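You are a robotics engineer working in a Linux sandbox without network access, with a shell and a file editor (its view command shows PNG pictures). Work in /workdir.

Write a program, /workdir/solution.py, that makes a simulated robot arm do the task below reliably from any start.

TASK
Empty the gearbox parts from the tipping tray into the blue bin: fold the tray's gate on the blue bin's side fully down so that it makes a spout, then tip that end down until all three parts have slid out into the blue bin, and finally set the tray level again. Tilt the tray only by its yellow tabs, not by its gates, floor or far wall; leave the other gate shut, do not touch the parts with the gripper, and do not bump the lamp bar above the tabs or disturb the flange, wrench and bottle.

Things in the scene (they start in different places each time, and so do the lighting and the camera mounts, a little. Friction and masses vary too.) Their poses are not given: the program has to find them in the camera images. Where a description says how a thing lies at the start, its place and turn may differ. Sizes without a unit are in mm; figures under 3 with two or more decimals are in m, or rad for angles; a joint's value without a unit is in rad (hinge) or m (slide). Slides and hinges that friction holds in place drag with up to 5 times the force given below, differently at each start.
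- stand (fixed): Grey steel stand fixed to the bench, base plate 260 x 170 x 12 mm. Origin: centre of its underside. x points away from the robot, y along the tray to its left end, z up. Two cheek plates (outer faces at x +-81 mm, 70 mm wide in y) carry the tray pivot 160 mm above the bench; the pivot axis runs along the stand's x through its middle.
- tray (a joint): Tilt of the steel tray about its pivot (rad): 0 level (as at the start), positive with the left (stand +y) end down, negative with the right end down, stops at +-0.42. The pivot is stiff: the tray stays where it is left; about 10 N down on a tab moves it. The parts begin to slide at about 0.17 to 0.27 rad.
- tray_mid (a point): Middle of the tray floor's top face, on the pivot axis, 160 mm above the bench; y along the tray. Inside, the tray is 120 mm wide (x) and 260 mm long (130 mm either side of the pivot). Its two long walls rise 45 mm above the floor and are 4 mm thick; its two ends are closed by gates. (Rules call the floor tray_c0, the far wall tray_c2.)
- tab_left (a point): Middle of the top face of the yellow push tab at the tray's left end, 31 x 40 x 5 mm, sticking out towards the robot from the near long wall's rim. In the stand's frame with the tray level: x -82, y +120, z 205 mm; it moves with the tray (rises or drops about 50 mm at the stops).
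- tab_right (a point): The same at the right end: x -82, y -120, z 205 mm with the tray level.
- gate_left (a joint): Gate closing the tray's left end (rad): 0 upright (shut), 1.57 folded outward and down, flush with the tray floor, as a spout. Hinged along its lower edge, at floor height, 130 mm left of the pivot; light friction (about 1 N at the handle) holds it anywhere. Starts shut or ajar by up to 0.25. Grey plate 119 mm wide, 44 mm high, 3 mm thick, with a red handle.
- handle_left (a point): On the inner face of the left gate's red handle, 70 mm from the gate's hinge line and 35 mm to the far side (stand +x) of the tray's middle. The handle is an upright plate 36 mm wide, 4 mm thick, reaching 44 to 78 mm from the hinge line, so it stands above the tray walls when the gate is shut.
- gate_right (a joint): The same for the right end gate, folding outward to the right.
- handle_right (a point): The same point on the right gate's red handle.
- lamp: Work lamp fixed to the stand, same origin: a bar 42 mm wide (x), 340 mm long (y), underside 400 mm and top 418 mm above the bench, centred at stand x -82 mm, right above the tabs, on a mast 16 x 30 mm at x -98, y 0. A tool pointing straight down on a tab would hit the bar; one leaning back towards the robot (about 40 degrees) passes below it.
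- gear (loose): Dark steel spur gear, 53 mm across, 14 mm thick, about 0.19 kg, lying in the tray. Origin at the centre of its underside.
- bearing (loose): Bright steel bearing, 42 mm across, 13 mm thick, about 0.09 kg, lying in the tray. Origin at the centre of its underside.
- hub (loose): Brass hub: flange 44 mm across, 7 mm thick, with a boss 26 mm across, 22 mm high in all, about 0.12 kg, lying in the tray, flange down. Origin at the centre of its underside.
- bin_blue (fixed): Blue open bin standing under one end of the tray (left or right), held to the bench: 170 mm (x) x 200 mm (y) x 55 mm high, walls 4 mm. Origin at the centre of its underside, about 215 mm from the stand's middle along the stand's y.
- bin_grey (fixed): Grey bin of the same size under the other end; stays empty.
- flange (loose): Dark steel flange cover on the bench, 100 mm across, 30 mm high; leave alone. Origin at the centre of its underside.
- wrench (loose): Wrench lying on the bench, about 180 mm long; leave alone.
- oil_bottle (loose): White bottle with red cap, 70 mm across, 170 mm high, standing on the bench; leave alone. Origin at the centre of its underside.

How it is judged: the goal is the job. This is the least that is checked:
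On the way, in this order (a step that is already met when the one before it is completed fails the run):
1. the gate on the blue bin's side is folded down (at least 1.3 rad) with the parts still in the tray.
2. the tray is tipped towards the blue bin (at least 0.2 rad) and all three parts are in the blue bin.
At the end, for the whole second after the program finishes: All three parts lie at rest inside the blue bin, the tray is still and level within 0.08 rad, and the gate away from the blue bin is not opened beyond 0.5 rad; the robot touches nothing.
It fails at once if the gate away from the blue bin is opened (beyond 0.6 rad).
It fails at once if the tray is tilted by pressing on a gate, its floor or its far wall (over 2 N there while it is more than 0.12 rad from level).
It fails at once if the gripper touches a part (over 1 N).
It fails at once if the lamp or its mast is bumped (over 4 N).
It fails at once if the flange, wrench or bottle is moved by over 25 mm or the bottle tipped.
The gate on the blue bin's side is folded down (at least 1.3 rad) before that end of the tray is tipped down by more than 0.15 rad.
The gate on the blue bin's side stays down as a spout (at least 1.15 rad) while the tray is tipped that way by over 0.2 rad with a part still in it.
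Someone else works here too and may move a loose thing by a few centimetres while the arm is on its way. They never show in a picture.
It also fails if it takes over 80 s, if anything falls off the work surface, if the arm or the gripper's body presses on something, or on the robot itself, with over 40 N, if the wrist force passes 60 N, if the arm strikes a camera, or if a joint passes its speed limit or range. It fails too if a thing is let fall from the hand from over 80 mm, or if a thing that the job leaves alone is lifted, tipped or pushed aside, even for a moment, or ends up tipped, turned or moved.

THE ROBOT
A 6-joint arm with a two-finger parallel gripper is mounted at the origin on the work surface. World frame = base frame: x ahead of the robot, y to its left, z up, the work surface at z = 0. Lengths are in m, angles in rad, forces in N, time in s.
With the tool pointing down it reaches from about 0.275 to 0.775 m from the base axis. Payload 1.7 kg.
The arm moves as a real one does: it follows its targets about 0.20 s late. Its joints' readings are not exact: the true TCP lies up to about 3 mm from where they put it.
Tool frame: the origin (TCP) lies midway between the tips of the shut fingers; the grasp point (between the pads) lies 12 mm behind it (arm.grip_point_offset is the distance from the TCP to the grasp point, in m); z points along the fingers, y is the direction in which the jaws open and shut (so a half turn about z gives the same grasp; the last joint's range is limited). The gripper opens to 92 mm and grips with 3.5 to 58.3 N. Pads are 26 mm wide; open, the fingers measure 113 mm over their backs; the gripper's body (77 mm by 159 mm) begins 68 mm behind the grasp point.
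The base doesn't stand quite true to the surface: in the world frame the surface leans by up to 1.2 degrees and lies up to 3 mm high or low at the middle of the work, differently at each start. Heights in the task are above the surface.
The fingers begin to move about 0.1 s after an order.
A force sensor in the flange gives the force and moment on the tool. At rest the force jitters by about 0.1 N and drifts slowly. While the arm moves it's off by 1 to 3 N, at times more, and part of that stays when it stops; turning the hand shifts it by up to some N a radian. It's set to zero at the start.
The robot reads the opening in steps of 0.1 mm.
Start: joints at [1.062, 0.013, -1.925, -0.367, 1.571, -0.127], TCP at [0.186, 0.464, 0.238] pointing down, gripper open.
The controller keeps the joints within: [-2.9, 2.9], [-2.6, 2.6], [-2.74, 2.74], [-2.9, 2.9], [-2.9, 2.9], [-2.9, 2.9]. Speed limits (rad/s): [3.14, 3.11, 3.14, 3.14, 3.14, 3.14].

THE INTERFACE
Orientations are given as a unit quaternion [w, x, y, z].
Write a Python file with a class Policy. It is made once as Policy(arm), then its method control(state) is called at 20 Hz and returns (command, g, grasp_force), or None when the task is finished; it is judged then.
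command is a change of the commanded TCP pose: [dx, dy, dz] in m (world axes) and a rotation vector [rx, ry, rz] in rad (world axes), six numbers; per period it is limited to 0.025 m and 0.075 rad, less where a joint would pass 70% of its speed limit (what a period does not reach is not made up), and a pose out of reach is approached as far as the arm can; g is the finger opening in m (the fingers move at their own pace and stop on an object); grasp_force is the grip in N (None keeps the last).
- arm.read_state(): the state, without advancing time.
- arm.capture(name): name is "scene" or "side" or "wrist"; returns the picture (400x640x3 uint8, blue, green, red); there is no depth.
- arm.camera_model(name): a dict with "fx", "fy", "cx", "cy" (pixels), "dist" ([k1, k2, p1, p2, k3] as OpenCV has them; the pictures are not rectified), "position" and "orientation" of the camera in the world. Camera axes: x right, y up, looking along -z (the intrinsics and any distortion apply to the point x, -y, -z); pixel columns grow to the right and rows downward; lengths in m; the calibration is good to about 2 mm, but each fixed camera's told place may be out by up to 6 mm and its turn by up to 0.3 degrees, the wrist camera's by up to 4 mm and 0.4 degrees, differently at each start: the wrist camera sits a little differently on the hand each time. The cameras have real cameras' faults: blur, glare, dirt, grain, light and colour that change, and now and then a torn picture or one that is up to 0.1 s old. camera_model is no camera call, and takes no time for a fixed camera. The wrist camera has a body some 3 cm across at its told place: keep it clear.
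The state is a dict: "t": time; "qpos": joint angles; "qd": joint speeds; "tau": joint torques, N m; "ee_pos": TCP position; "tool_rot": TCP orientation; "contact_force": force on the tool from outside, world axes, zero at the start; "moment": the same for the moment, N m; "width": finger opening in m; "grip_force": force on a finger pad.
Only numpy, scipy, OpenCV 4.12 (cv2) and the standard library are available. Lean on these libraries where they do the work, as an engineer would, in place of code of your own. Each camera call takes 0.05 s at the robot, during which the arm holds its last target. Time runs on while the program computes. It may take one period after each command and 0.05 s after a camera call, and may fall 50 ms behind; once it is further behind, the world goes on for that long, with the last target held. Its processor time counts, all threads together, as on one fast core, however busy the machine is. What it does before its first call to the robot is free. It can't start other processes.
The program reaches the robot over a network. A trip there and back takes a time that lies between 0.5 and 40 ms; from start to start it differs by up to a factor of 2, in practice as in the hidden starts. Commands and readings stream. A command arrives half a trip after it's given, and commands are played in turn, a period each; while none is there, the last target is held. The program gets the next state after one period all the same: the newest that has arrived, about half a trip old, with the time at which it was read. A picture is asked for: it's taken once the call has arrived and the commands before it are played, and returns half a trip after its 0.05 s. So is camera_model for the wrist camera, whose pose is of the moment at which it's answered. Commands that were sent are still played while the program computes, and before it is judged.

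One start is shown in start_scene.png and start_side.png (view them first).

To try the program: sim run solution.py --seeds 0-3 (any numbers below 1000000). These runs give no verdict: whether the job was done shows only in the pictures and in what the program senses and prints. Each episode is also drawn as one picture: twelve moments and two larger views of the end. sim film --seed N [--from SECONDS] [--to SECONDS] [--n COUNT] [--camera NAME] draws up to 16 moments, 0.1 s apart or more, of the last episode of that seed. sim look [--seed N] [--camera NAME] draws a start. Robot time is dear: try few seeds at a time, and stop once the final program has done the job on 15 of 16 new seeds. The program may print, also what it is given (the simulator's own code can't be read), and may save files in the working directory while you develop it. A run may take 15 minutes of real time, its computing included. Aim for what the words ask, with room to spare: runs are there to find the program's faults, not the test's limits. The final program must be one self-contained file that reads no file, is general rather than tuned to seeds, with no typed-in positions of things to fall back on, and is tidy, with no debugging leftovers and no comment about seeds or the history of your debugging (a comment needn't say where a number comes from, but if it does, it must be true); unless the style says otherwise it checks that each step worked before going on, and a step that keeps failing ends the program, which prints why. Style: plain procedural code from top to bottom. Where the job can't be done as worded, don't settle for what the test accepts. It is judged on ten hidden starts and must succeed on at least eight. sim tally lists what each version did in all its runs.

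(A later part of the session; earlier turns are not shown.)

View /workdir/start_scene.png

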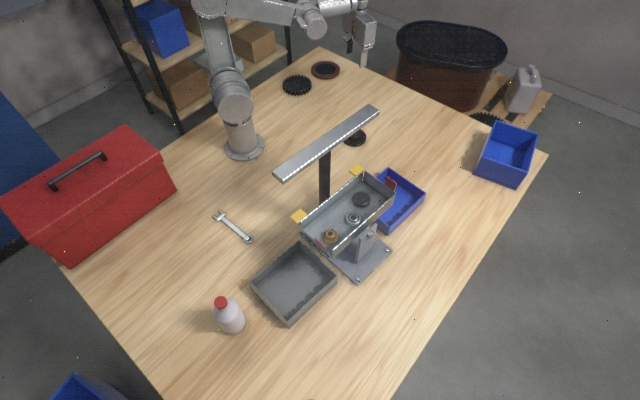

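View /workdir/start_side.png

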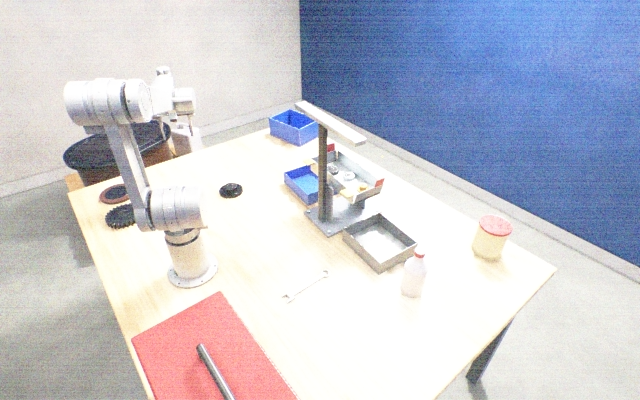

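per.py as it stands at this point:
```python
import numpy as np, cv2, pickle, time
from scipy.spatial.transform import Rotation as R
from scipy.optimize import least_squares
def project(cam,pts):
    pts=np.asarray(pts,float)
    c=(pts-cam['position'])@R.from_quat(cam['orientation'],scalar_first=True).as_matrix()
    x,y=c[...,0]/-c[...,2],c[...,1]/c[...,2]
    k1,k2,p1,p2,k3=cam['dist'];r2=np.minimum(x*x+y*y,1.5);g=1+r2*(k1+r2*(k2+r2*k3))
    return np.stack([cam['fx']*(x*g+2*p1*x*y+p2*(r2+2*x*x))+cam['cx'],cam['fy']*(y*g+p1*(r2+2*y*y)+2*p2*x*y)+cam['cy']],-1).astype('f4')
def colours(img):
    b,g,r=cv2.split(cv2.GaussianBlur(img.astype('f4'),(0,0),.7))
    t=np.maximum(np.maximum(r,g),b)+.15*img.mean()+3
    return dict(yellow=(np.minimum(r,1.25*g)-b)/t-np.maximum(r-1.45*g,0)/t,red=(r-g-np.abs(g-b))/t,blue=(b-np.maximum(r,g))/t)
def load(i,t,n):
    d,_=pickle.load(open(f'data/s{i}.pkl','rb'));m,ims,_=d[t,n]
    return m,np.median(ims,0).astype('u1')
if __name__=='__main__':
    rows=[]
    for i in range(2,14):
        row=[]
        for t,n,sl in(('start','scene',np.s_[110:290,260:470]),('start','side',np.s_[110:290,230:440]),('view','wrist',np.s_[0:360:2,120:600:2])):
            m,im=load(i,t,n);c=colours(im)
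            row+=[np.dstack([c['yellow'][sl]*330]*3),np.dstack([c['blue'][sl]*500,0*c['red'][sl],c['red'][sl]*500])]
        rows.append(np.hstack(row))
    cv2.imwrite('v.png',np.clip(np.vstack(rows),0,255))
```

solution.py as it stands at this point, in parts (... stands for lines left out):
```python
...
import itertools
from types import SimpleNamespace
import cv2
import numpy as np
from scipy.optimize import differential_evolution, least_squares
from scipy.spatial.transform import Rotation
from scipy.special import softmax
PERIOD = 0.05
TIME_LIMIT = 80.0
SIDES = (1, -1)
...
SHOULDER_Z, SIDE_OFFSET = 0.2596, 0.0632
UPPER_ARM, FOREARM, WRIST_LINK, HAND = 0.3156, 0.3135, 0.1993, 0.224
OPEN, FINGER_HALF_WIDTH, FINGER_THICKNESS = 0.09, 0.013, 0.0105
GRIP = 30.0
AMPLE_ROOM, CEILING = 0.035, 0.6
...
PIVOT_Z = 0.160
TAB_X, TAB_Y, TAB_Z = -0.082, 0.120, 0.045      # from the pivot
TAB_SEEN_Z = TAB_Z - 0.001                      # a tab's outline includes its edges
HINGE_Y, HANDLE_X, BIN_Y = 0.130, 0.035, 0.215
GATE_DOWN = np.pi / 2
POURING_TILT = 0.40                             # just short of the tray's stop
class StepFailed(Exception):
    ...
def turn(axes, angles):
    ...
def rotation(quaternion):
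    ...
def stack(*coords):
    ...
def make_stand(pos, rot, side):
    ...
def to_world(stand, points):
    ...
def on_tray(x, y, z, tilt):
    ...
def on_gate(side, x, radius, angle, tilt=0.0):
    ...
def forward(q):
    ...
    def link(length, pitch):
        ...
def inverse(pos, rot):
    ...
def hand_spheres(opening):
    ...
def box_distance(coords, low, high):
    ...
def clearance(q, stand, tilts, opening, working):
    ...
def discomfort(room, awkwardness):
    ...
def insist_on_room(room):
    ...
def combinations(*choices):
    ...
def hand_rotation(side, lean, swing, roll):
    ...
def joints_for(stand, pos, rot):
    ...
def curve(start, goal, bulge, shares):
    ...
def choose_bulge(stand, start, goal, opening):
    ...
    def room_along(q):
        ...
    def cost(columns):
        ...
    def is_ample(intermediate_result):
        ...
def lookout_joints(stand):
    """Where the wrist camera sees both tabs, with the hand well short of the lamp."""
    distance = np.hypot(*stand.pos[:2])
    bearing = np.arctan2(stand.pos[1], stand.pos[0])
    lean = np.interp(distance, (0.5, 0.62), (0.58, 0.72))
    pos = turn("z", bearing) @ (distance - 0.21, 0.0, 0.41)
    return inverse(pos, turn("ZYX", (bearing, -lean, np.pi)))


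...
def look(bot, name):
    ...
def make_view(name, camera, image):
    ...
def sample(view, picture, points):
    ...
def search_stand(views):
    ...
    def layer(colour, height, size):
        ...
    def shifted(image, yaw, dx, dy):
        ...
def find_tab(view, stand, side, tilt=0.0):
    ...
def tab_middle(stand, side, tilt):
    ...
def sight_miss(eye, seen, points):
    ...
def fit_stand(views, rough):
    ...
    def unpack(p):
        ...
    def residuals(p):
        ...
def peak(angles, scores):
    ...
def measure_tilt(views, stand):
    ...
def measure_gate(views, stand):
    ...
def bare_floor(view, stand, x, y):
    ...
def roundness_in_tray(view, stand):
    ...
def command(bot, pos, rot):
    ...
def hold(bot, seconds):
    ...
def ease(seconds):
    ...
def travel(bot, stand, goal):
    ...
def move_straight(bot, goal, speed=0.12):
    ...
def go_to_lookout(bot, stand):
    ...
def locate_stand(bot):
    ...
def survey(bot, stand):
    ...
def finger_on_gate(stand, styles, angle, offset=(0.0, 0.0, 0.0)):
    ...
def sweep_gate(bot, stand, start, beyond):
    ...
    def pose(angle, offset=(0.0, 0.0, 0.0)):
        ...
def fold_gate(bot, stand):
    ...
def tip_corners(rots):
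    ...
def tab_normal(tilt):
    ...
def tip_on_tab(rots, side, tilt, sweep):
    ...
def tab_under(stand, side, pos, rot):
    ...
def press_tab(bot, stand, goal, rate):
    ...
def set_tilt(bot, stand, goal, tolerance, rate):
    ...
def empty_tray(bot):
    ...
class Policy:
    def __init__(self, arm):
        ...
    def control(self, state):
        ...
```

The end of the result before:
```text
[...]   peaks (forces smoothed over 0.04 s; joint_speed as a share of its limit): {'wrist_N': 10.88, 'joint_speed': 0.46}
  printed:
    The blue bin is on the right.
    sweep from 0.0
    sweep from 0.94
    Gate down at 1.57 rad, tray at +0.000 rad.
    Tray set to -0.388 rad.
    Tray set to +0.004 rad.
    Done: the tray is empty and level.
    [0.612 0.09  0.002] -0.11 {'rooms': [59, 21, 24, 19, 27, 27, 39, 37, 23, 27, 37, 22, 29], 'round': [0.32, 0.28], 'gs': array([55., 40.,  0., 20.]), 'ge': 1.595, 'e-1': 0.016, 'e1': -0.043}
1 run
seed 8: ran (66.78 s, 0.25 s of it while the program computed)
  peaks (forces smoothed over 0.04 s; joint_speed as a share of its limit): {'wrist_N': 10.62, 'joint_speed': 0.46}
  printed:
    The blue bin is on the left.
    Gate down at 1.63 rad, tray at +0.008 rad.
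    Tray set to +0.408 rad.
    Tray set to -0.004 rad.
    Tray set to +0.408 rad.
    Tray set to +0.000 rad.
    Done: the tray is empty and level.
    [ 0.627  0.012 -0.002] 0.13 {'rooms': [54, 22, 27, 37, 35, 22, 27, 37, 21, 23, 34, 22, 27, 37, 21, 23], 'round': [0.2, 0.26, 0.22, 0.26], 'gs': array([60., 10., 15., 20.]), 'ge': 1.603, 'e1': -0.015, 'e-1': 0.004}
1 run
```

```bash
cd /workdir; sed -i 's/(0.58, 0.72))/(0.58, 0.68))/' solution.py; cat solution.py; awk 'length>115' solution.py; python3 -m pyflakes solution.py
```

```text
"""Empty the tipping tray into the blue bin.

Find the stand, fold the gate on the blue side down with one finger, press that
side's tab until the parts have slid out, then press the other tab until the
tray is level. The hand always reaches in below the lamp, at an angle chosen for
clearance, and returns to one lookout pose after each step to check the result.

Units are m, rad, N and s. `side` is +1 for the stand's left end, -1 for its right.
"""
import itertools
from types import SimpleNamespace

import cv2
import numpy as np
from scipy.optimize import differential_evolution, least_squares
from scipy.spatial.transform import Rotation
from scipy.special import softmax

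PERIOD = 0.05
TIME_LIMIT = 80.0
SIDES = (1, -1)

# Arm
SHOULDER_Z, SIDE_OFFSET = 0.2596, 0.0632
UPPER_ARM, FOREARM, WRIST_LINK, HAND = 0.3156, 0.3135, 0.1993, 0.224
OPEN, FINGER_HALF_WIDTH, FINGER_THICKNESS = 0.09, 0.013, 0.0105
GRIP = 30.0
AMPLE_ROOM, CEILING = 0.035, 0.6

# Stand, in its own frame
PIVOT_Z = 0.160
TAB_X, TAB_Y, TAB_Z = -0.082, 0.120, 0.045      # from the pivot
TAB_SEEN_Z = TAB_Z - 0.001                      # a tab's outline includes its edges
HINGE_Y, HANDLE_X, BIN_Y = 0.130, 0.035, 0.215
GATE_DOWN = np.pi / 2
POURING_TILT = 0.40                             # just short of the tray's stop


class StepFailed(Exception):
    """A step could not be done; the message says why."""


# ---------------------------------------------------------------- geometry

def turn(axes, angles):
    return Rotation.from_euler(axes, angles).as_matrix()


def rotation(quaternion):
    return Rotation.from_quat(quaternion, scalar_first=True).as_matrix()


def stack(*coords):
    return np.stack(np.broadcast_arrays(*coords), axis=-1)


def make_stand(pos, rot, side):
    """The stand's pose, the blue bin's side, the tray's tilt, and how far the spout sticks out."""
    return SimpleNamespace(pos=pos, rot=rot, side=side, tilt=0.0, spout=0.0)


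def to_world(stand, points):
    return points @ stand.rot.T + stand.pos


def on_tray(x, y, z, tilt):
    """Stand coordinates of a point given from the pivot in the tray's frame."""
    c, s = np.cos(tilt), np.sin(tilt)
    return stack(x, c * y + s * z, c * z - s * y + PIVOT_Z)


def on_gate(side, x, radius, angle, tilt=0.0):
    """Stand coordinates of a point on a gate's inner face, `radius` from its hinge."""
    return on_tray(x, side * (HINGE_Y + radius * np.sin(angle)), radius * np.cos(angle), tilt)


def forward(q):
    """Tool pose and joint centres for joint angles of shape (..., 6)."""
    shape, q = q.shape[:-1], q.reshape(-1, 6)
    q1, q2, q3, q4, q5, q6 = q.T
    normal = stack(-np.sin(q1), np.cos(q1), 0.0)

    def link(length, pitch):
        return length * stack(np.sin(pitch) * np.cos(q1), np.sin(pitch) * np.sin(q1), np.cos(pitch))

    shoulder = SIDE_OFFSET * normal + [0, 0, SHOULDER_Z]
    elbow = shoulder + link(UPPER_ARM, q2)
    joint4 = elbow + link(FOREARM, q2 - q3)
    wrist = joint4 + link(WRIST_LINK, q2 - q3 + q4)
    rot = turn("ZYX", stack(q1, q2 - q3 + q4 - np.pi / 2, q5 + np.pi / 2)) @ turn("z", q6[:, None])
    parts = dict(pos=wrist + HAND * rot[..., 2], rot=rot, wrist=wrist, joint4=joint4,
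                 elbow=elbow, shoulder=shoulder, normal=normal)
    return SimpleNamespace(**{k: v.reshape(shape + v.shape[1:]) for k, v in parts.items()})


def inverse(pos, rot):
    """Elbow-up joint angles; a pose out of reach gives a straight elbow."""
    axis = rot[..., 2]
    wrist = pos - HAND * axis
    radius = np.maximum(np.hypot(wrist[..., 0], wrist[..., 1]), SIDE_OFFSET)
    q1 = np.arctan2(wrist[..., 1], wrist[..., 0]) - np.arcsin(SIDE_OFFSET / radius)
    ahead, normal = stack(np.cos(q1), np.sin(q1), 0.0), stack(-np.sin(q1), np.cos(q1), 0.0)
    pitch = np.arctan2(-np.vecdot(axis, ahead), -axis[..., 2])
    link = stack(np.cos(pitch) * np.cos(q1), np.cos(pitch) * np.sin(q1), -np.sin(pitch))
    q5 = np.pi / 2 + np.arcsin(np.clip(np.vecdot(axis, normal), -1, 1))
    q6 = np.arctan2(-np.vecdot(link, rot[..., 1]), np.vecdot(link, rot[..., 0]))
    joint4 = wrist - WRIST_LINK * link
    out, up = np.vecdot(joint4, ahead), joint4[..., 2] - SHOULDER_Z
    cosine = (out ** 2 + up ** 2 - UPPER_ARM ** 2 - FOREARM ** 2) / (2 * UPPER_ARM * FOREARM)
    bend = np.arccos(np.clip(cosine, -1, 1))
    q2 = np.arctan2(out, up) - np.arctan2(FOREARM * np.sin(bend), UPPER_ARM + FOREARM * np.cos(bend))
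    return stack(q1, q2, -bend, pitch + np.pi / 2 - q2 - bend, q5, q6)


# ---------------------------------------------------------------- planning

def hand_spheres(opening):
    """Centres (tool frame) and radii of spheres covering the hand, and which are fingertips."""
    body = [(x, y, z, 0.003) for x in (-0.0385, 0, 0.0385) for y in np.linspace(-0.08, 0.08, 7)
            for z in np.linspace(-0.08, -0.18, 5) if x != 0 or abs(y) > 0.07 or z > -0.09]
    camera = [(0.0745, -0.021, -0.162, 0.026)]
    wrist = [(0, 0, z, 0.036) for z in (-0.2, -0.225, -0.25)]
    fingers = [(0, s * (opening / 2 + 0.005), z, 0.014) for s in SIDES for z in (-0.008, -0.03, -0.055)]
    spheres = np.array(body + camera + wrist + fingers)
    return spheres[:, :3], spheres[:, 3], np.arange(len(spheres)) >= len(spheres) - len(fingers)


def box_distance(coords, low, high):
    """Distance to an upright box from points given as separate x, y and z arrays."""
    return np.sqrt(sum((c - np.clip(c, a, b)) ** 2 for c, a, b in zip(coords, low, high)))


def clearance(q, stand, tilts, opening, working):
    """Room to obstacles and to the arm's limits, for joint angles of shape (plans, samples, 6).

    `tilts` has the tray's tilt for each sample. While `working`, the fingers may touch the tray.
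    """
    arm = forward(q)
    centres, radii, is_finger = hand_spheres(opening)
    points = [arm.pos[..., None, :] + centres @ np.swapaxes(arm.rot, -1, -2)]
    for start, end, count, radius in ((arm.wrist, arm.joint4, 6, 0.037),
                                      (arm.joint4, arm.joint4 - 0.1 * arm.normal, 3, 0.042),
                                      (arm.joint4 - 0.04 * arm.normal, arm.elbow, 6, 0.047)):
        points.append(np.linspace(start, end, count, axis=-2))
        radii, is_finger = np.r_[radii, [radius] * count], np.r_[is_finger, [False] * count]
    points = (np.concatenate(points, axis=-2) - stand.pos) @ stand.rot
    x, y, z = np.ascontiguousarray(np.moveaxis(points, -1, 0), dtype=np.float32)
    c, s = np.float32([np.cos(tilts), np.sin(tilts)])[..., None]
    along, up = stand.side * (c * y - s * (z - PIVOT_Z)), s * y + c * (z - PIVOT_Z)
    tray = box_distance((x, along, up), (-0.098, -0.14, -0.005), (0.064, 0.14, 0.045)) + 0.005
    if working:
        tray = np.where(is_finger, 1.0, tray)
    else:
        handles = box_distance((x, np.abs(along), up), (0.017, 0.128, 0.0), (0.053, 0.15, 0.078))
        spout = box_distance((x, along, up), (-0.06, 0.0, -0.005), (0.06, HINGE_Y + stand.spout, 0.0))
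        tray = np.minimum.reduce([tray, handles, spout])
    obstacles = np.minimum.reduce([
        tray,
        box_distance((x, y, z), (-0.103, -0.17, 0.4), (-0.061, 0.17, 0.418)),   # lamp
        box_distance((x, y, z), (-0.106, -0.015, 0.0), (-0.09, 0.015, 0.4)),    # mast
        box_distance((x, y, z), (-0.1, -0.33, 0.0), (0.1, 0.33, 0.06)),         # bins
        box_distance((np.abs(y), z), (0.35, 0.0), (1.0, 0.17)),                 # a bottle anywhere past them
        z - 0.04])                                                              # low things on the bench
    column = box_distance(np.moveaxis(arm.joint4, -1, 0), (0, 0, 0), (0, 0, SHOULDER_Z)) - 0.1
    reach = UPPER_ARM + FOREARM - np.linalg.norm(arm.joint4 - arm.shoulder, axis=-1)
    ahead = np.cross(arm.wrist, arm.normal)[..., 2] - 0.06          # the wrist stays off the base's axis
    joints = np.minimum.reduce([2 * (q[..., 2] + 2.74),             # elbow limit
                                2 * (q[..., 3] + 2.72),             # hand folded back on the forearm
                                q[..., 4] - 0.25,                   # wrist singularity
                                2.9 - np.abs(q[..., 3:]).max(axis=-1)])
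    return np.minimum.reduce([(obstacles - radii).min(axis=-1), column, reach, ahead,
                              0.1 * joints, CEILING - arm.pos[..., 2]])


def discomfort(room, awkwardness):
    """The cost of each plan: lack of room along its way, and a little for being awkward."""
    cramped = np.maximum(AMPLE_ROOM - room, 0)
    return cramped.max(axis=1) + cramped.mean(axis=1) + 0.004 * awkwardness


def insist_on_room(room):
    if room.min() < 0.005:
        raise StepFailed("there is no way that clears the lamp and the arm's limits")


def combinations(*choices):
    return np.array(list(itertools.product(*choices)))


def hand_rotation(side, lean, swing, roll):
    """Hand rotation in the stand's frame.

    Lean is from upright towards the robot, swing carries the wrist out towards
    the `side` end, and roll is about the fingers, zero with the jaws level.
    """
    angles = stack(-side * swing, -lean, side * roll)
    return turn("ZYZ", angles.reshape(-1, 3)).reshape(angles.shape + (3,)) @ turn("x", np.pi)


def joints_for(stand, pos, rot):
    return inverse(to_world(stand, pos), stand.rot @ rot)


def curve(start, goal, bulge, shares):
    """Joint angles along a cubic; `bulge` (..., 2, 6) pulls its first and second half off the straight line."""
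    pulls = 6.75 * stack(shares * (1 - shares) ** 2, shares ** 2 * (1 - shares))
    return start + shares[:, None] * (goal - start) + pulls @ bulge


def choose_bulge(stand, start, goal, opening):
    """A bulge that gives the curve ample room, except near a tight end."""
    shares = ease(26 * PERIOD)[:-1]

    def room_along(q):
        return clearance(q, stand, np.full(q.shape[1], stand.tilt), opening, False)

    at_start, at_goal = room_along(np.array([[start, goal]]))[0]
    excused = np.maximum(AMPLE_ROOM - np.minimum(at_start + 0.1 * shares, at_goal + 0.1 * (1 - shares)), 0)

    def cost(columns):
        room = room_along(curve(start, goal, columns.T.reshape(-1, 2, 6), shares))
        return discomfort(room + excused, np.linalg.norm(columns, axis=0))

    def is_ample(intermediate_result):
        return cost(intermediate_result.x[:, None])[0] < 0.004 * (1.2 + np.linalg.norm(intermediate_result.x))

    first_tries = np.random.default_rng(0).normal(size=(48, 12)) * np.linspace(0, 0.35, 48)[:, None]
    bulge = differential_evolution(cost, [(-0.9, 0.9)] * 12, init=first_tries, strategy="currenttobest1bin",
                                   maxiter=50, tol=0, callback=is_ample, polish=False, vectorized=True,
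                                   updating="deferred", rng=0).x.reshape(2, 6)
    insist_on_room(room_along(curve(start, goal, bulge[None], shares)))
    return bulge


def lookout_joints(stand):
    """Where the wrist camera sees both tabs, with the hand well short of the lamp."""
    distance = np.hypot(*stand.pos[:2])
    bearing = np.arctan2(stand.pos[1], stand.pos[0])
    lean = np.interp(distance, (0.5, 0.62), (0.58, 0.68))
    pos = turn("z", bearing) @ (distance - 0.21, 0.0, 0.41)
    return inverse(pos, turn("ZYX", (bearing, -lean, np.pi)))


# ---------------------------------------------------------------- vision

def look(bot, name):
    """A median picture from one camera, its calibration, and maps of the colours that matter."""
    camera = bot.arm.camera_model(name)
    image = np.sort([bot.arm.capture(name) for _ in range(3)], axis=0)[1].astype(np.float32)
    return make_view(name, camera, image)


def make_view(name, camera, image):
    b, g, r = cv2.split(cv2.GaussianBlur(image, (0, 0), 0.7))
    level = np.maximum(np.maximum(r, g), b) + 0.15 * image.mean() + 3
    yellow = (np.minimum(r, 1.25 * g) - b - np.maximum(r - 1.45 * g, 0)) / level
    red = np.maximum(r - g - np.abs(g - b), 0) / level
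    size = 51 if name == "wrist" else 17
    wood = cv2.morphologyEx(np.maximum(yellow, np.median(yellow[100:300, 160:480])), cv2.MORPH_OPEN, np.ones((size, size)))
    return SimpleNamespace(
        name=name, camera=camera, image=image,
        pos=np.array(camera["position"], float),
        rot=rotation(camera["orientation"]),
        gold=yellow * np.sqrt(level) if name == "wrist" else yellow,
        yellow=np.clip((yellow - wood) / 0.2, 0, 1),
        red=np.clip(cv2.morphologyEx(red, cv2.MORPH_TOPHAT, np.ones((size, size))) / 0.3, 0, 1),
        blue=np.clip((b - np.maximum(r, g)) / level / 0.25, 0, 1))


def sample(view, picture, points):
    """Values of `picture` at a two-dimensional array of world points."""
    local = (points - view.pos) @ view.rot
    x, y = -local[..., 0] / local[..., 2], local[..., 1] / local[..., 2]
    camera = view.camera
    k1, k2, p1, p2, k3 = camera["dist"]
    r2 = np.minimum(x * x + y * y, 1.5)
    gain = 1 + r2 * (k1 + r2 * (k2 + r2 * k3))
    u = camera["fx"] * (x * gain + 2 * p1 * x * y + p2 * (r2 + 2 * x * x)) + camera["cx"]
    v = camera["fy"] * (y * gain + 2 * p2 * x * y + p1 * (r2 + 2 * y * y)) + camera["cy"]
    return cv2.remap(picture, u.astype(np.float32), v.astype(np.float32), cv2.INTER_LINEAR)


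def search_stand(views):
    """Rough stand pose and the blue bin's side, by matching tabs, handles and bin over the bench."""
    step = 0.005
    x, y = np.meshgrid(np.arange(0.15, 1.0, step), np.arange(-0.65, 0.65, step))

    def layer(colour, height, size):
        seen = sum(sample(view, getattr(view, colour), stack(x, y, height)) for view in views)
        return cv2.blur(seen, (size, size))

    def shifted(image, yaw, dx, dy):
        shift = turn("z", yaw) @ (dx, dy, 0) / step
        return cv2.warpAffine(image, np.c_[np.eye(2), -shift[:2]], image.shape[::-1])

    yellow, red, blue = layer("yellow", 0.205, 5), layer("red", 0.222, 3), layer("blue", 0.04, 25)
    matches = []
    for yaw in np.linspace(-0.7, 0.7, 41):
        bluer_left = shifted(blue, yaw, 0, BIN_Y) - shifted(blue, yaw, 0, -BIN_Y)
        score = np.abs(bluer_left) + sum(shifted(yellow, yaw, TAB_X, s * TAB_Y)
                                         + shifted(red, yaw, HANDLE_X, s * (HINGE_Y + 0.008)) for s in SIDES)
        i = np.unravel_index(score.argmax(), score.shape)
        matches.append((score[i], x[i], y[i], yaw, bluer_left[i]))
    score, x, y, yaw, bluer_left = max(matches)
    if score < 4.0:
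        return None
    return make_stand(np.array([x, y, 0.0]), turn("z", yaw), 1 if bluer_left > 0 else -1)


def find_tab(view, stand, side, tilt=0.0):
    """Where the line of sight to a tab's middle meets the tab's expected plane, or None."""
    dx, dy = np.meshgrid(np.arange(-55, 56) * 0.001, np.arange(-60, 61) * 0.001)
    points = to_world(stand, on_tray(TAB_X + dx, side * TAB_Y + dy, TAB_SEEN_Z, tilt))
    patch = sample(view, view.gold, points)
    near = (np.abs(dx) < 0.026) & (np.abs(dy) < 0.026)
    high, low = cv2.blur(patch, (21, 29))[near].max(), np.percentile(patch, 75)
    if high < 1.15 * low or high <= 0:
< truncated lines 318-372 >
... dy = combinations(np.linspace(-0.014, 0.014, 9), np.linspace(-0.019, 0.019, 11)).T
    scores = 0
    for view, side in itertools.product(views, SIDES):
        points = to_world(stand, on_tray(TAB_X + dx, side * TAB_Y + dy, TAB_SEEN_Z, tilts[:, None]))
        scores += (1.0 if view.name == "wrist" else 0.3) * sample(view, view.yellow, points).mean(axis=1)
    if scores.max() < 0.5:
        raise StepFailed("the tabs cannot be seen")
    rough, wrist = peak(tilts, scores), views[0]
    sights = [(side, find_tab(wrist, stand, side, rough)) for side in SIDES]
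    misses = [(sight_miss(wrist.pos, point, tab_middle(stand, side, tilts)) ** 2).sum(axis=1)
              for side, point in sights if point is not None]
    return tilts[sum(misses).argmin()] if misses else rough


def measure_gate(views, stand):
    """The angle of the blue side's gate at which its handle falls on red."""
    angles = np.arange(-0.4, 2.0, 0.02)
    dx, radius = combinations(np.linspace(-0.016, 0.016, 9), np.linspace(0.046, 0.076, 9)).T
    points = to_world(stand, on_gate(stand.side, HANDLE_X + dx, radius, angles[:, None], stand.tilt))
    scores = sum(sample(view, view.red, points).mean(axis=1) for view in views)
    if scores.max() < 0.4:
        raise StepFailed("the gate's handle cannot be seen")
    return peak(angles, scores)


def bare_floor(view, stand, x, y):
    """Which points of the floor and spout (y towards the spout) a view shows free of the stand's own edges."""
    eye = (view.pos - stand.pos) @ stand.rot
    eye_x, eye_y, eye_z = on_tray(*(eye - (0, 0, PIVOT_Z)), -stand.tilt) - (0, 0, PIVOT_Z)
    at_rim = x + (eye_x - x) * 0.04 / eye_z
    at_handle = y + (stand.side * eye_y - y) * 0.075 / eye_z
    points = on_tray(x, stand.side * y, 0.0, stand.tilt)
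    share = (-0.098 - x) / (eye[0] - x)
    at_mast = points[..., 1] + share * (eye[1] - points[..., 1])
    return ((np.abs(x) < 0.054) & (np.abs(at_rim) < 0.056) & (np.minimum(y, at_handle) > -0.122) & (y < 0.167)
            & (np.abs(y - HINGE_Y) > 0.007) & ((share < 0) | (np.abs(at_mast) > 0.023)))


def roundness_in_tray(view, stand):
    """How complete the best part-sized round outline on the tray's floor and spout is, 0 to 1."""
    x, y = np.meshgrid(np.arange(-40, 41) * 0.002, np.arange(-75, 101) * 0.002)
    floor = sample(view, view.image, to_world(stand, on_tray(x, stand.side * y, 0.005, stand.tilt)))
    floor = cv2.GaussianBlur(np.log(floor + 0.2 * floor.mean() + 1), (0, 0), 1.0)
    slopes = cv2.Sobel(floor, -1, 1, 0, scale=1 / 8) + 1j * cv2.Sobel(floor, -1, 0, 1, scale=1 / 8)
    edges = (slopes ** 2).mean(axis=2) / ((np.abs(slopes) ** 2).mean(axis=2) + 0.035 ** 2)
    bare = bare_floor(view, stand, x, y).astype(float)
    edges *= bare
    u, v = np.meshgrid(np.arange(-17, 18), np.arange(-17, 18))
    best = 0.0
    for radius in (0.012, 0.018, 0.021, 0.024, 0.027):
        ring = np.exp(-0.5 * (np.hypot(u, v) - radius / 0.002) ** 2 / 0.8 ** 2)
        ring /= ring.sum()
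        kernel = ring * np.exp(2j * np.arctan2(v, u))
        match = cv2.filter2D(edges.real, -1, kernel.real) + cv2.filter2D(edges.imag, -1, kernel.imag)
        match /= np.maximum(cv2.filter2D(bare, -1, ring), 0.8)
        best = max(best, match.max())
    return best


# ---------------------------------------------------------------- motion

def command(bot, pos, rot):
    """Send the arm's target to a pose for one period."""
    change = np.r_[pos - bot.pos, Rotation.from_matrix(rot @ bot.rot.T).as_rotvec()]
    bot.pos, bot.rot = pos, rot
    yield change, bot.opening, GRIP


def hold(bot, seconds):
    """Keep still; returns the force reading at the end, smoothed."""
    forces = []
    for _ in range(round(seconds / PERIOD)):
        yield from command(bot, bot.pos, bot.rot)
        forces.append(bot.state["contact_force"])
    return np.mean(forces[-3:], axis=0)


def ease(seconds):
    """Progress from 0 to 1, one value per period, with a smooth start and stop."""
    count = max(int(np.ceil(seconds / PERIOD)), 4)
    return 0.5 - 0.5 * np.cos(np.pi * np.arange(1, count + 1) / count)


def travel(bot, stand, goal):
    """Move to the joint angles `goal` along a curve that clears the stand."""
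    start = inverse(bot.pos, bot.rot)
    bulge = choose_bulge(stand, start, goal, bot.opening)
    q = curve(start, goal, bulge, ease(40 * PERIOD))
    way = forward(q)
    rots = Rotation.from_matrix(way.rot)
    seconds = 40 * max(np.abs(np.diff(q, axis=0)).max() / 1.5,
                       np.linalg.norm(np.diff(way.pos, axis=0), axis=1).max() / 0.4,
                       (rots[1:] * rots[:-1].inv()).magnitude().max() / 1.2)
    way = forward(curve(start, goal, bulge, ease(max(seconds, 1.2))))
    for pos, rot in zip(way.pos, way.rot):
        yield from command(bot, pos, rot)


def move_straight(bot, goal, speed=0.12):
    start = bot.pos
    for share in ease(np.linalg.norm(goal - start) / speed + 0.2):
        yield from command(bot, start + share * (goal - start), bot.rot)


def go_to_lookout(bot, stand):
    yield from travel(bot, stand, stand.lookout)
    yield from hold(bot, 0.5)


# ---------------------------------------------------------------- the steps

def locate_stand(bot):
    for _ in range(3):
        fixed = [look(bot, "scene"), look(bot, "side")]
        rough = search_stand(fixed)
        if rough is not None:
            break
    else:
        raise StepFailed("the stand cannot be found in the fixed cameras")
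    rough.lookout = lookout_joints(rough)
    yield from go_to_lookout(bot, rough)
    for _ in range(3):
        stand = fit_stand([look(bot, "wrist")] + fixed, rough)
        if stand is not None:
            stand.lookout = rough.lookout
            return stand
    raise StepFailed("the wrist camera does not show both tabs")


def survey(bot, stand):
    """Look from all cameras, with their places corrected, and bring the tray's tilt up to date."""
    views = [look(bot, name) for name in ("wrist", "scene", "side")]
    for view in views:
        view.pos += stand.shifts[view.name]
    stand.tilt = measure_tilt(views, stand)
    return views


def finger_on_gate(stand, styles, angle, offset=(0.0, 0.0, 0.0)):
    """Hand pose, in the stand's frame, with the inner open finger's lower corner on the handle.

    A style is a lean, a swing, a roll, and how much lean is given up as the gate goes down.
    Negative angles lead straight into the tray. The corner creeps outwards along the handle,
    so that friction on it lifts that end of the tray rather than pressing it down.
    """
    side = stand.side
    lean, swing, roll, rise = np.transpose(styles)
    share = 0.5 - 0.5 * np.cos(np.interp(angle, (0.2, 1.35), (0, np.pi)))
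    rot = hand_rotation(side, lean - rise * share, swing, roll)
    radius = np.interp(angle, (0.0, GATE_DOWN), (0.060, 0.068))
    spot = on_gate(side, HANDLE_X + 0.004, radius, np.maximum(angle, 0), stand.tilt)
    spot = spot + stack(0.0, side * radius * np.minimum(angle, 0), 0.0) + offset
    return spot - rot @ (-FINGER_HALF_WIDTH, side * OPEN / 2, 0), rot


def sweep_gate(bot, stand, start, beyond):
    """Straddle the handle with the open jaws and sweep it out and down with the inner finger.

    The gate is open by at least `start`. The sweep ends when the gate's stop is felt, or else
    `beyond` rad past where the stop should be. Returns whether it was felt.
    """
    before, after = (-0.06, 0.0, 0.008), (0.0, stand.side * 0.01, 0.04)
    styles = np.radians(combinations(range(50, 76, 5), range(0, 41, 10), range(0, 46, 15), (0, 10, 20)))
    firsts = start - 0.17 - 0.42 * np.tan(styles[:, 1]) - 0.16 * np.sin(styles[:, 2])    # clear of the handle
    poses = ([finger_on_gate(stand, styles, firsts, before), finger_on_gate(stand, styles, firsts)]
             + [finger_on_gate(stand, styles, angle) for angle in np.linspace(start, GATE_DOWN + 0.05, 6)]
             + [finger_on_gate(stand, styles, GATE_DOWN, after)])
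    q = np.stack([joints_for(stand, *pose) for pose in poses], axis=1)
    room = clearance(q, stand, np.full(len(poses), stand.tilt), OPEN, True)
    best = discomfort(room, styles[:, 1:].sum(axis=1)).argmin()
    insist_on_room(room[best])

    def pose(angle, offset=(0.0, 0.0, 0.0)):
        pos, rot = finger_on_gate(stand, styles[best], angle, offset)
        return to_world(stand, pos), stand.rot @ rot

    bot.opening = OPEN
    angle, lifts = firsts[best], []
    yield from travel(bot, stand, q[best, 0])
    yield from move_straight(bot, pose(angle)[0])
    rest = yield from hold(bot, 0.4)
    while angle < GATE_DOWN + beyond:
        angle += PERIOD * np.interp(angle, (1.0, 1.35), (0.55, 0.13))
        yield from command(bot, *pose(angle))
        force = bot.state["contact_force"] - rest
        lifts.append(force[2])
        at_stop = angle > 1.5 and min(lifts[-2:]) > np.median(lifts[-16:-4]) + 1.3
        if at_stop or np.linalg.norm(force) > 20:
            break
    stand.spout = 0.078
    yield from move_straight(bot, pose(angle, after)[0])
    yield from travel(bot, stand, stand.lookout)
    bot.opening = 0.0
    yield from hold(bot, 0.8)
    return at_stop


def fold_gate(bot, stand):
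    angle = 0.0
    for beyond in (0.10, 0.16):
        felt_stop = yield from sweep_gate(bot, stand, max(angle - 0.1, 0.0), beyond)
        angle = measure_gate(survey(bot, stand), stand)
        if angle > (1.38 if felt_stop else 1.46):
            print(f"Gate down at {angle:.2f} rad, tray at {stand.tilt:+.3f} rad.")
            return
    raise StepFailed(f"the gate will not fold past {angle:.2f} rad")


def tip_corners(rots):
    """The shut fingertips' four corners, from the TCP."""
    corners = combinations((-FINGER_HALF_WIDTH, FINGER_HALF_WIDTH), (-FINGER_THICKNESS, FINGER_THICKNESS), [0])
    return corners @ np.swapaxes(rots, -1, -2)


def tab_normal(tilt):
    return stack(0.0, np.sin(tilt), np.cos(tilt))


def tip_on_tab(rots, side, tilt, sweep):
    """TCP, in the stand's frame, that rests the shut fingers on a tab.

    The corners that bear on the tab over the tilts in `sweep` are centred on it.
    """
    corners, normal = tip_corners(rots), tab_normal(tilt)
    weights = softmax(-corners @ tab_normal(sweep).T / 0.003, axis=-2).mean(axis=-1)
    bearing = (corners * weights[..., None]).sum(axis=-2)
    lift = bearing @ normal - (corners @ normal).min(axis=-1)
    return on_tray(TAB_X, side * (TAB_Y + 0.002), TAB_Z, tilt) - bearing + lift[..., None] * normal


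def tab_under(stand, side, pos, rot):
    """The tilt at which a tab just touches the fingertips, and how that spot moves per radian."""
    _, y, z = ((pos + tip_corners(rot) - stand.pos) @ stand.rot - (0, 0, PIVOT_Z)).T
    downs = np.arcsin(TAB_Z / np.hypot(y, z)) - np.arctan2(z, side * y)
    k = downs.argmax()
    return side * downs[k], stand.rot @ (0, z[k], -y[k])


def press_tab(bot, stand, goal, rate):
    """Turn the tray to the tilt `goal` by pressing down on a tab, at up to `rate` rad/s."""
    start = stand.tilt
    side = 1 if goal > start else -1
    styles = np.radians(combinations(range(35, 71, 5), range(-40, 81, 10), range(-30, 31, 15)))
    rots = hand_rotation(side, *styles.T)
    sweep = np.linspace(start, goal, 5)
    q = np.stack([joints_for(stand, tip_on_tab(rots, side, tilt, sweep), rots)
                  for tilt in np.r_[start - side * 0.12, sweep]], axis=1)
    room = clearance(q, stand, np.r_[start, sweep], 0.0, True)
    best = discomfort(room, np.abs(styles[:, 1:]).sum(axis=1)).argmin()
    insist_on_room(room[best])

    yield from travel(bot, stand, q[best, 0])
    rest = yield from hold(bot, 0.5)
    error, relief = None, np.zeros(3)
    deadline = bot.state["t"] + abs(goal - start) / rate + 5.0
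    while bot.state["t"] < deadline:
        tilt, motion = tab_under(stand, side, bot.state["ee_pos"], rotation(bot.state["tool_rot"]))
        force = bot.state["contact_force"] - rest
        normal = stand.rot @ tab_normal(tilt)
        if error is None and (force @ normal > 4.0 or side * (tilt - start) > 0.07):
            error = np.clip(tilt - start, -0.05, 0.05)      # the first touch corrects the tab's height
        speed, previous = 0.08, relief
        if error is not None:
            stand.tilt = tilt - error
            remaining = side * (goal - stand.tilt)
            if remaining < 0.012:
                break
            speed = min(rate, 1.8 * remaining)
            friction = force - (force @ normal) * normal    # give way to it, to keep the force low
            relief = np.clip(relief + 3e-4 * PERIOD * friction, -0.006, 0.006)
        speed *= np.interp(np.linalg.norm(force), (20, 45, 53, 56), (1, 0.3, 0, -0.5))
        yield from command(bot, bot.pos + side * speed * PERIOD * motion + relief - previous, bot.rot)
    yield from move_straight(bot, bot.state["ee_pos"] + 0.016 * normal)
    yield from go_to_lookout(bot, stand)


def set_tilt(bot, stand, goal, tolerance, rate):
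    """Press until the cameras show the tray at `goal`; returns the views that did."""
    for _ in range(3):
        yield from press_tab(bot, stand, goal, rate)
        views = survey(bot, stand)
        if abs(stand.tilt - goal) < tolerance:
            print(f"Tray set to {stand.tilt:+.3f} rad.")
            return views
        if bot.state["t"] > TIME_LIMIT - 14.0:
            break
    raise StepFailed(f"the tray is at {stand.tilt:+.2f} rad and could not be set to {goal:+.2f} rad")


def empty_tray(bot):
    stand = yield from locate_stand(bot)
    print(f"The blue bin is on the {'left' if stand.side > 0 else 'right'}.")
    yield from fold_gate(bot, stand)
    for _ in range(2):
        began = bot.state["t"]
        wrist, scene, _ = yield from set_tilt(bot, stand, stand.side * POURING_TILT, 0.07, 0.09)
        is_empty = max(roundness_in_tray(view, stand) for view in (wrist, scene)) < 0.41
        yield from set_tilt(bot, stand, 0.0, 0.04, 0.15)
        if is_empty:
            print("Done: the tray is empty and level.")
            return
        if TIME_LIMIT - bot.state["t"] < bot.state["t"] - began + 4.0:      # no time to pour again
            break
    raise StepFailed("a part still seems to be in the tray, which has been set level again")


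class Policy:
    def __init__(self, arm):
        state = arm.read_state()
        self.bot = SimpleNamespace(arm=arm, state=state, pos=np.array(state["ee_pos"]),
                                   rot=rotation(state["tool_rot"]), opening=0.0)
        self.steps = empty_tray(self.bot)

    def control(self, state):
        self.bot.state = state
        try:
            return next(self.steps, None)
        except StepFailed as failure:
            print(f"Stopped: {failure}.")
            return None
    wood = cv2.morphologyEx(np.maximum(yellow, np.median(yellow[100:300, 160:480])), cv2.MORPH_OPEN, np.ones((size, size)))
    fit = least_squares(residuals, np.r_[rough.pos, yaw, np.zeros(1 + 3 * len(views))], loss="soft_l1", x_scale=0.01)
```

```bash
cd /workdir; python3 - <<'E'
s=open('solution.py').read()
def rep(a,b):
    global s
    assert a in s,a
    s=s.replace(a,b)
a=s.index("def ease(");b=s.index("def travel(")
s=s[:a]+s[b:]
rep('''def make_stand(pos, rot, side):''','''def ease(count):
    """Progress from 0 to 1 in about `count` steps, with a smooth start and stop."""
    count = int(np.ceil(count))
    return 0.5 - 0.5 * np.cos(np.pi * np.arange(1, count + 1) / count)


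def make_stand(pos, rot, side):''')
rep("ease(26 * PERIOD)","ease(26)");rep("ease(40 * PERIOD)","ease(40)");rep("ease(max(seconds, 1.2))","ease(max(seconds, 1.2) / PERIOD)")
rep("ease(np.linalg.norm(goal - start) / speed + 0.2)","ease((np.linalg.norm(goal - start) / speed + 0.2) / PERIOD)")
rep('''    seconds = 40 * max(np.abs(np.diff(q, axis=0)).max() / 1.5,
                       np.linalg.norm(np.diff(way.pos, axis=0), axis=1).max() / 0.4,
                       (rots[1:] * rots[:-1].inv()).magnitude().max() / 1.2)
''','''    seconds = len(q) * max(np.abs(np.diff(q, axis=0)).max() / JOINT_SPEED,
                           np.linalg.norm(np.diff(way.pos, axis=0), axis=1).max() / TCP_SPEED,
                           (rots[1:] * rots[:-1].inv()).magnitude().max() / TURN_SPEED)
''')
rep("AMPLE_ROOM, CEILING = 0.035, 0.6","JOINT_SPEED, TCP_SPEED, TURN_SPEED = 1.5, 0.4, 1.2\nAMPLE_ROOM, LEAST_ROOM, CEILING = 0.035, 0.005, 0.6")
rep("room.min() < 0.005","room.min() < LEAST_ROOM")
rep("short of the tray's stop\n","short of the tray's stop\nPART_ROUNDNESS = 0.41                           # an outline rounder than this is taken for a part\n")
rep("(wrist, scene)) < 0.41","(wrist, scene)) < PART_ROUNDNESS")
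rep('''    """A median picture from one camera, its calibration, and maps of the colours that matter."""
''','''    """A view from one camera; the median of three pictures drops a torn or noisy one."""
''')
rep('''def make_view(name, camera, image):
''','''def make_view(name, camera, image):
    """A picture with its calibration and colour maps.

    `yellow`, `red` and `blue` run from 0 to 1, for finding things; `gold` is an
    unclipped yellowness, for placing a tab's edges.
    """
''')
rep('''    wood = cv2.morphologyEx(np.maximum(yellow, np.median(yellow[100:300, 160:480])), cv2.MORPH_OPEN, np.ones((size, size)))
''','''    window = np.ones((size, size))                  # larger than a tab or a handle
    wood = cv2.morphologyEx(np.maximum(yellow, np.median(yellow[100:300, 160:480])), cv2.MORPH_OPEN, window)
''')
rep("cv2.MORPH_TOPHAT, np.ones((size, size)))","cv2.MORPH_TOPHAT, window)")
rep('''    fit = least_squares(residuals, np.r_[rough.pos, yaw, np.zeros(1 + 3 * len(views))], loss="soft_l1", x_scale=0.01)
    return unpack(fit.x)
''','''    guess = np.r_[rough.pos, yaw, np.zeros(1 + 3 * len(views))]
    return unpack(least_squares(residuals, guess, loss="soft_l1", x_scale=0.01).x)


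def blue_side(views, stand):
    """The side whose bin looks bluer over all views."""
    x, y = np.meshgrid(np.linspace(-0.06, 0.06, 13), np.linspace(-0.04, 0.08, 13))
    bluer_left = sum(side * sample(view, view.blue, to_world(stand, stack(x, side * (BIN_Y + y), 0.04))).mean()
                     for view, side in itertools.product(views, SIDES))
    if abs(bluer_left) < 0.3:
        raise StepFailed("the blue bin cannot be told from the grey one")
    return 1 if bluer_left > 0 else -1
''')
rep('''        stand = fit_stand([look(bot, "wrist")] + fixed, rough)
        if stand is not None:
            stand.lookout = rough.lookout
''','''        views = [look(bot, "wrist")] + fixed
        stand = fit_stand(views, rough)
        if stand is not None:
            stand.lookout, stand.side = rough.lookout, blue_side(views, stand)
''')
rep("and which are fingertips","and which are fingers")
rep("Distance to an upright box from points given as separate x, y and z arrays.","Distance to an axis-aligned box from points given as one array per coordinate.")
rep("    def cost(columns):","    def cost(columns):")
rep('''        speed *= np.interp(np.linalg.norm(force), (20, 45, 53, 56), (1, 0.3, 0, -0.5))
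''','''        speed *= np.interp(np.linalg.norm(force), (20, 45, 53, 56), (1, 0.3, 0, -0.5))      # spare the wrist
''')
open('solution.py','w').write(s)
E
python3 -m pyflakes solution.py; cat > t9.py <<'E'
from solution import *
import per
for i in range(1,14):
    V=[make_view(n,m,im.astype('f4')) for t,n in(('view','wrist'),('start','scene'),('start','side')) for m,im in[per.load(i,t,n)]]
    r=search_stand(V[1:]);s=fit_stand(V,r);print(r.side,blue_side(V,s),end='; ')
E
python3 t9.py; OMP_NUM_THREADS=1 python3 t2.py 10 | tail -12 | head -4; sim run solution.py --seeds 100-107
```

```text
-1 -1; -1 -1; -1 -1; -1 -1; 1 1; 1 1; -1 -1; 1 1; 1 1; -1 -1; 1 1; -1 -1; -1 -1; 0.51 0.12 -0.22 -1 [48, 13, 10, 31, 35, 21, 16, 36, 21, 17] [ 2. 16. 15. 12.] dq 1.5
[-1.46 -1.24 -2.65 -2.62  0.49 -2.54] [ 1.5   1.2  -0.85  0.59  2.65  1.34]
pos [ 0.08 -0.57  0.13] [0.76 0.54 0.57]
wrist [-0.04 -0.56  0.26] [0.63 0.46 0.74]
seed 100: ran (45.23 s, 0.2 s of it while the program computed)
  peaks (forces smoothed over 0.04 s; joint_speed as a share of its limit): {'wrist_N': 10.38, 'joint_speed': 0.47}
  printed:
    The blue bin is on the left.
    Gate down at 1.63 rad, tray at +0.004 rad.
    Tray set to +0.392 rad.
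    Tray set to -0.024 rad.
    Done: the tray is empty and level.
seed 101: ran (50.94 s, 0.28 s of it while the program computed)
  peaks (forces smoothed over 0.04 s; joint_speed as a share of its limit): {'wrist_N': 11.31, 'joint_speed': 0.35}
  printed:
    The blue bin is on the right.
    Gate down at 1.56 rad, tray at +0.000 rad.
    Tray set to -0.372 rad.
    Tray set to -0.020 rad.
    Done: the tray is empty and level.
seed 102: ran (49.58 s, 0.26 s of it while the program computed)
  peaks (forces smoothed over 0.04 s; joint_speed as a share of its limit): {'wrist_N': 10.44, 'joint_speed': 0.46}
  printed:
    The blue bin is on the right.
    Gate down at 1.62 rad, tray at -0.004 rad.
    Tray set to -0.392 rad.
    Tray set to +0.000 rad.
    Done: the tray is empty and level.
seed 103: ran (50.86 s, 0.39 s of it while the program computed)
  peaks (forces smoothed over 0.04 s; joint_speed as a share of its limit): {'wrist_N': 10.49, 'joint_speed': 0.47}
  printed:
    The blue bin is on the left.
    Gate down at 1.60 rad, tray at +0.004 rad.
    Tray set to +0.396 rad.
    Tray set to +0.016 rad.
    Done: the tray is empty and level.
seed 104: ran (48.84 s, 0.16 s of it while the program computed)
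  peaks (forces smoothed over 0.04 s; joint_speed as a share of its limit): {'wrist_N': 11.01, 'joint_speed': 0.47}
  printed:
    The blue bin is on the left.
    Gate down at 1.59 rad, tray at +0.012 rad.
    Tray set to +0.384 rad.
    Tray set to +0.000 rad.
    Done: the tray is empty and level.
seed 105: ran (47.58 s, 0.21 s of it while the program computed)
  peaks (forces smoothed over 0.04 s; joint_speed as a share of its limit): {'wrist_N': 11.18, 'joint_speed': 0.43}
  printed:
    The blue bin is on the right.
    Gate down at 1.61 rad, tray at -0.004 rad.
    Tray set to -0.380 rad.
    Tray set to +0.024 rad.
    Done: the tray is empty and level.
seed 106: ran (42.7 s, 0.13 s of it while the program computed)
  peaks (forces smoothed over 0.04 s; joint_speed as a share of its limit): {'wrist_N': 10.16, 'joint_speed': 0.46}
  printed:
    The blue bin is on the left.
    Gate down at 1.54 rad, tray at +0.000 rad.
    Tray set to +0.372 rad.
    Tray set to +0.016 rad.
    Done: the tray is empty and level.
seed 107: ran (51.93 s, 0.23 s of it while the program computed)
  peaks (forces smoothed over 0.04 s; joint_speed as a share of its limit): {'wrist_N': 12.13, 'joint_speed': 0.37}
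  printed:
    The blue bin is on the right.
    Gate down at 1.61 rad, tray at +0.004 rad.
    Tray set to -0.372 rad.
    Tray set to -0.024 rad.
    Done: the tray is empty and level.
seed 100 drawn, picture: /workdir/pics/film_40_100.png
seed 101 drawn, picture: /workdir/pics/film_40_101.png
seed 102 drawn, picture: /workdir/pics/film_40_102.png
seed 103 drawn, picture: /workdir/pics/film_40_103.png
seed 104 drawn, picture: /workdir/pics/film_40_104.png
seed 105 drawn, picture: /workdir/pics/film_40_105.png
seed 106 drawn, picture: /workdir/pics/film_40_106.png
seed 107 drawn, picture: /workdir/pics/film_40_107.png
8 run
```

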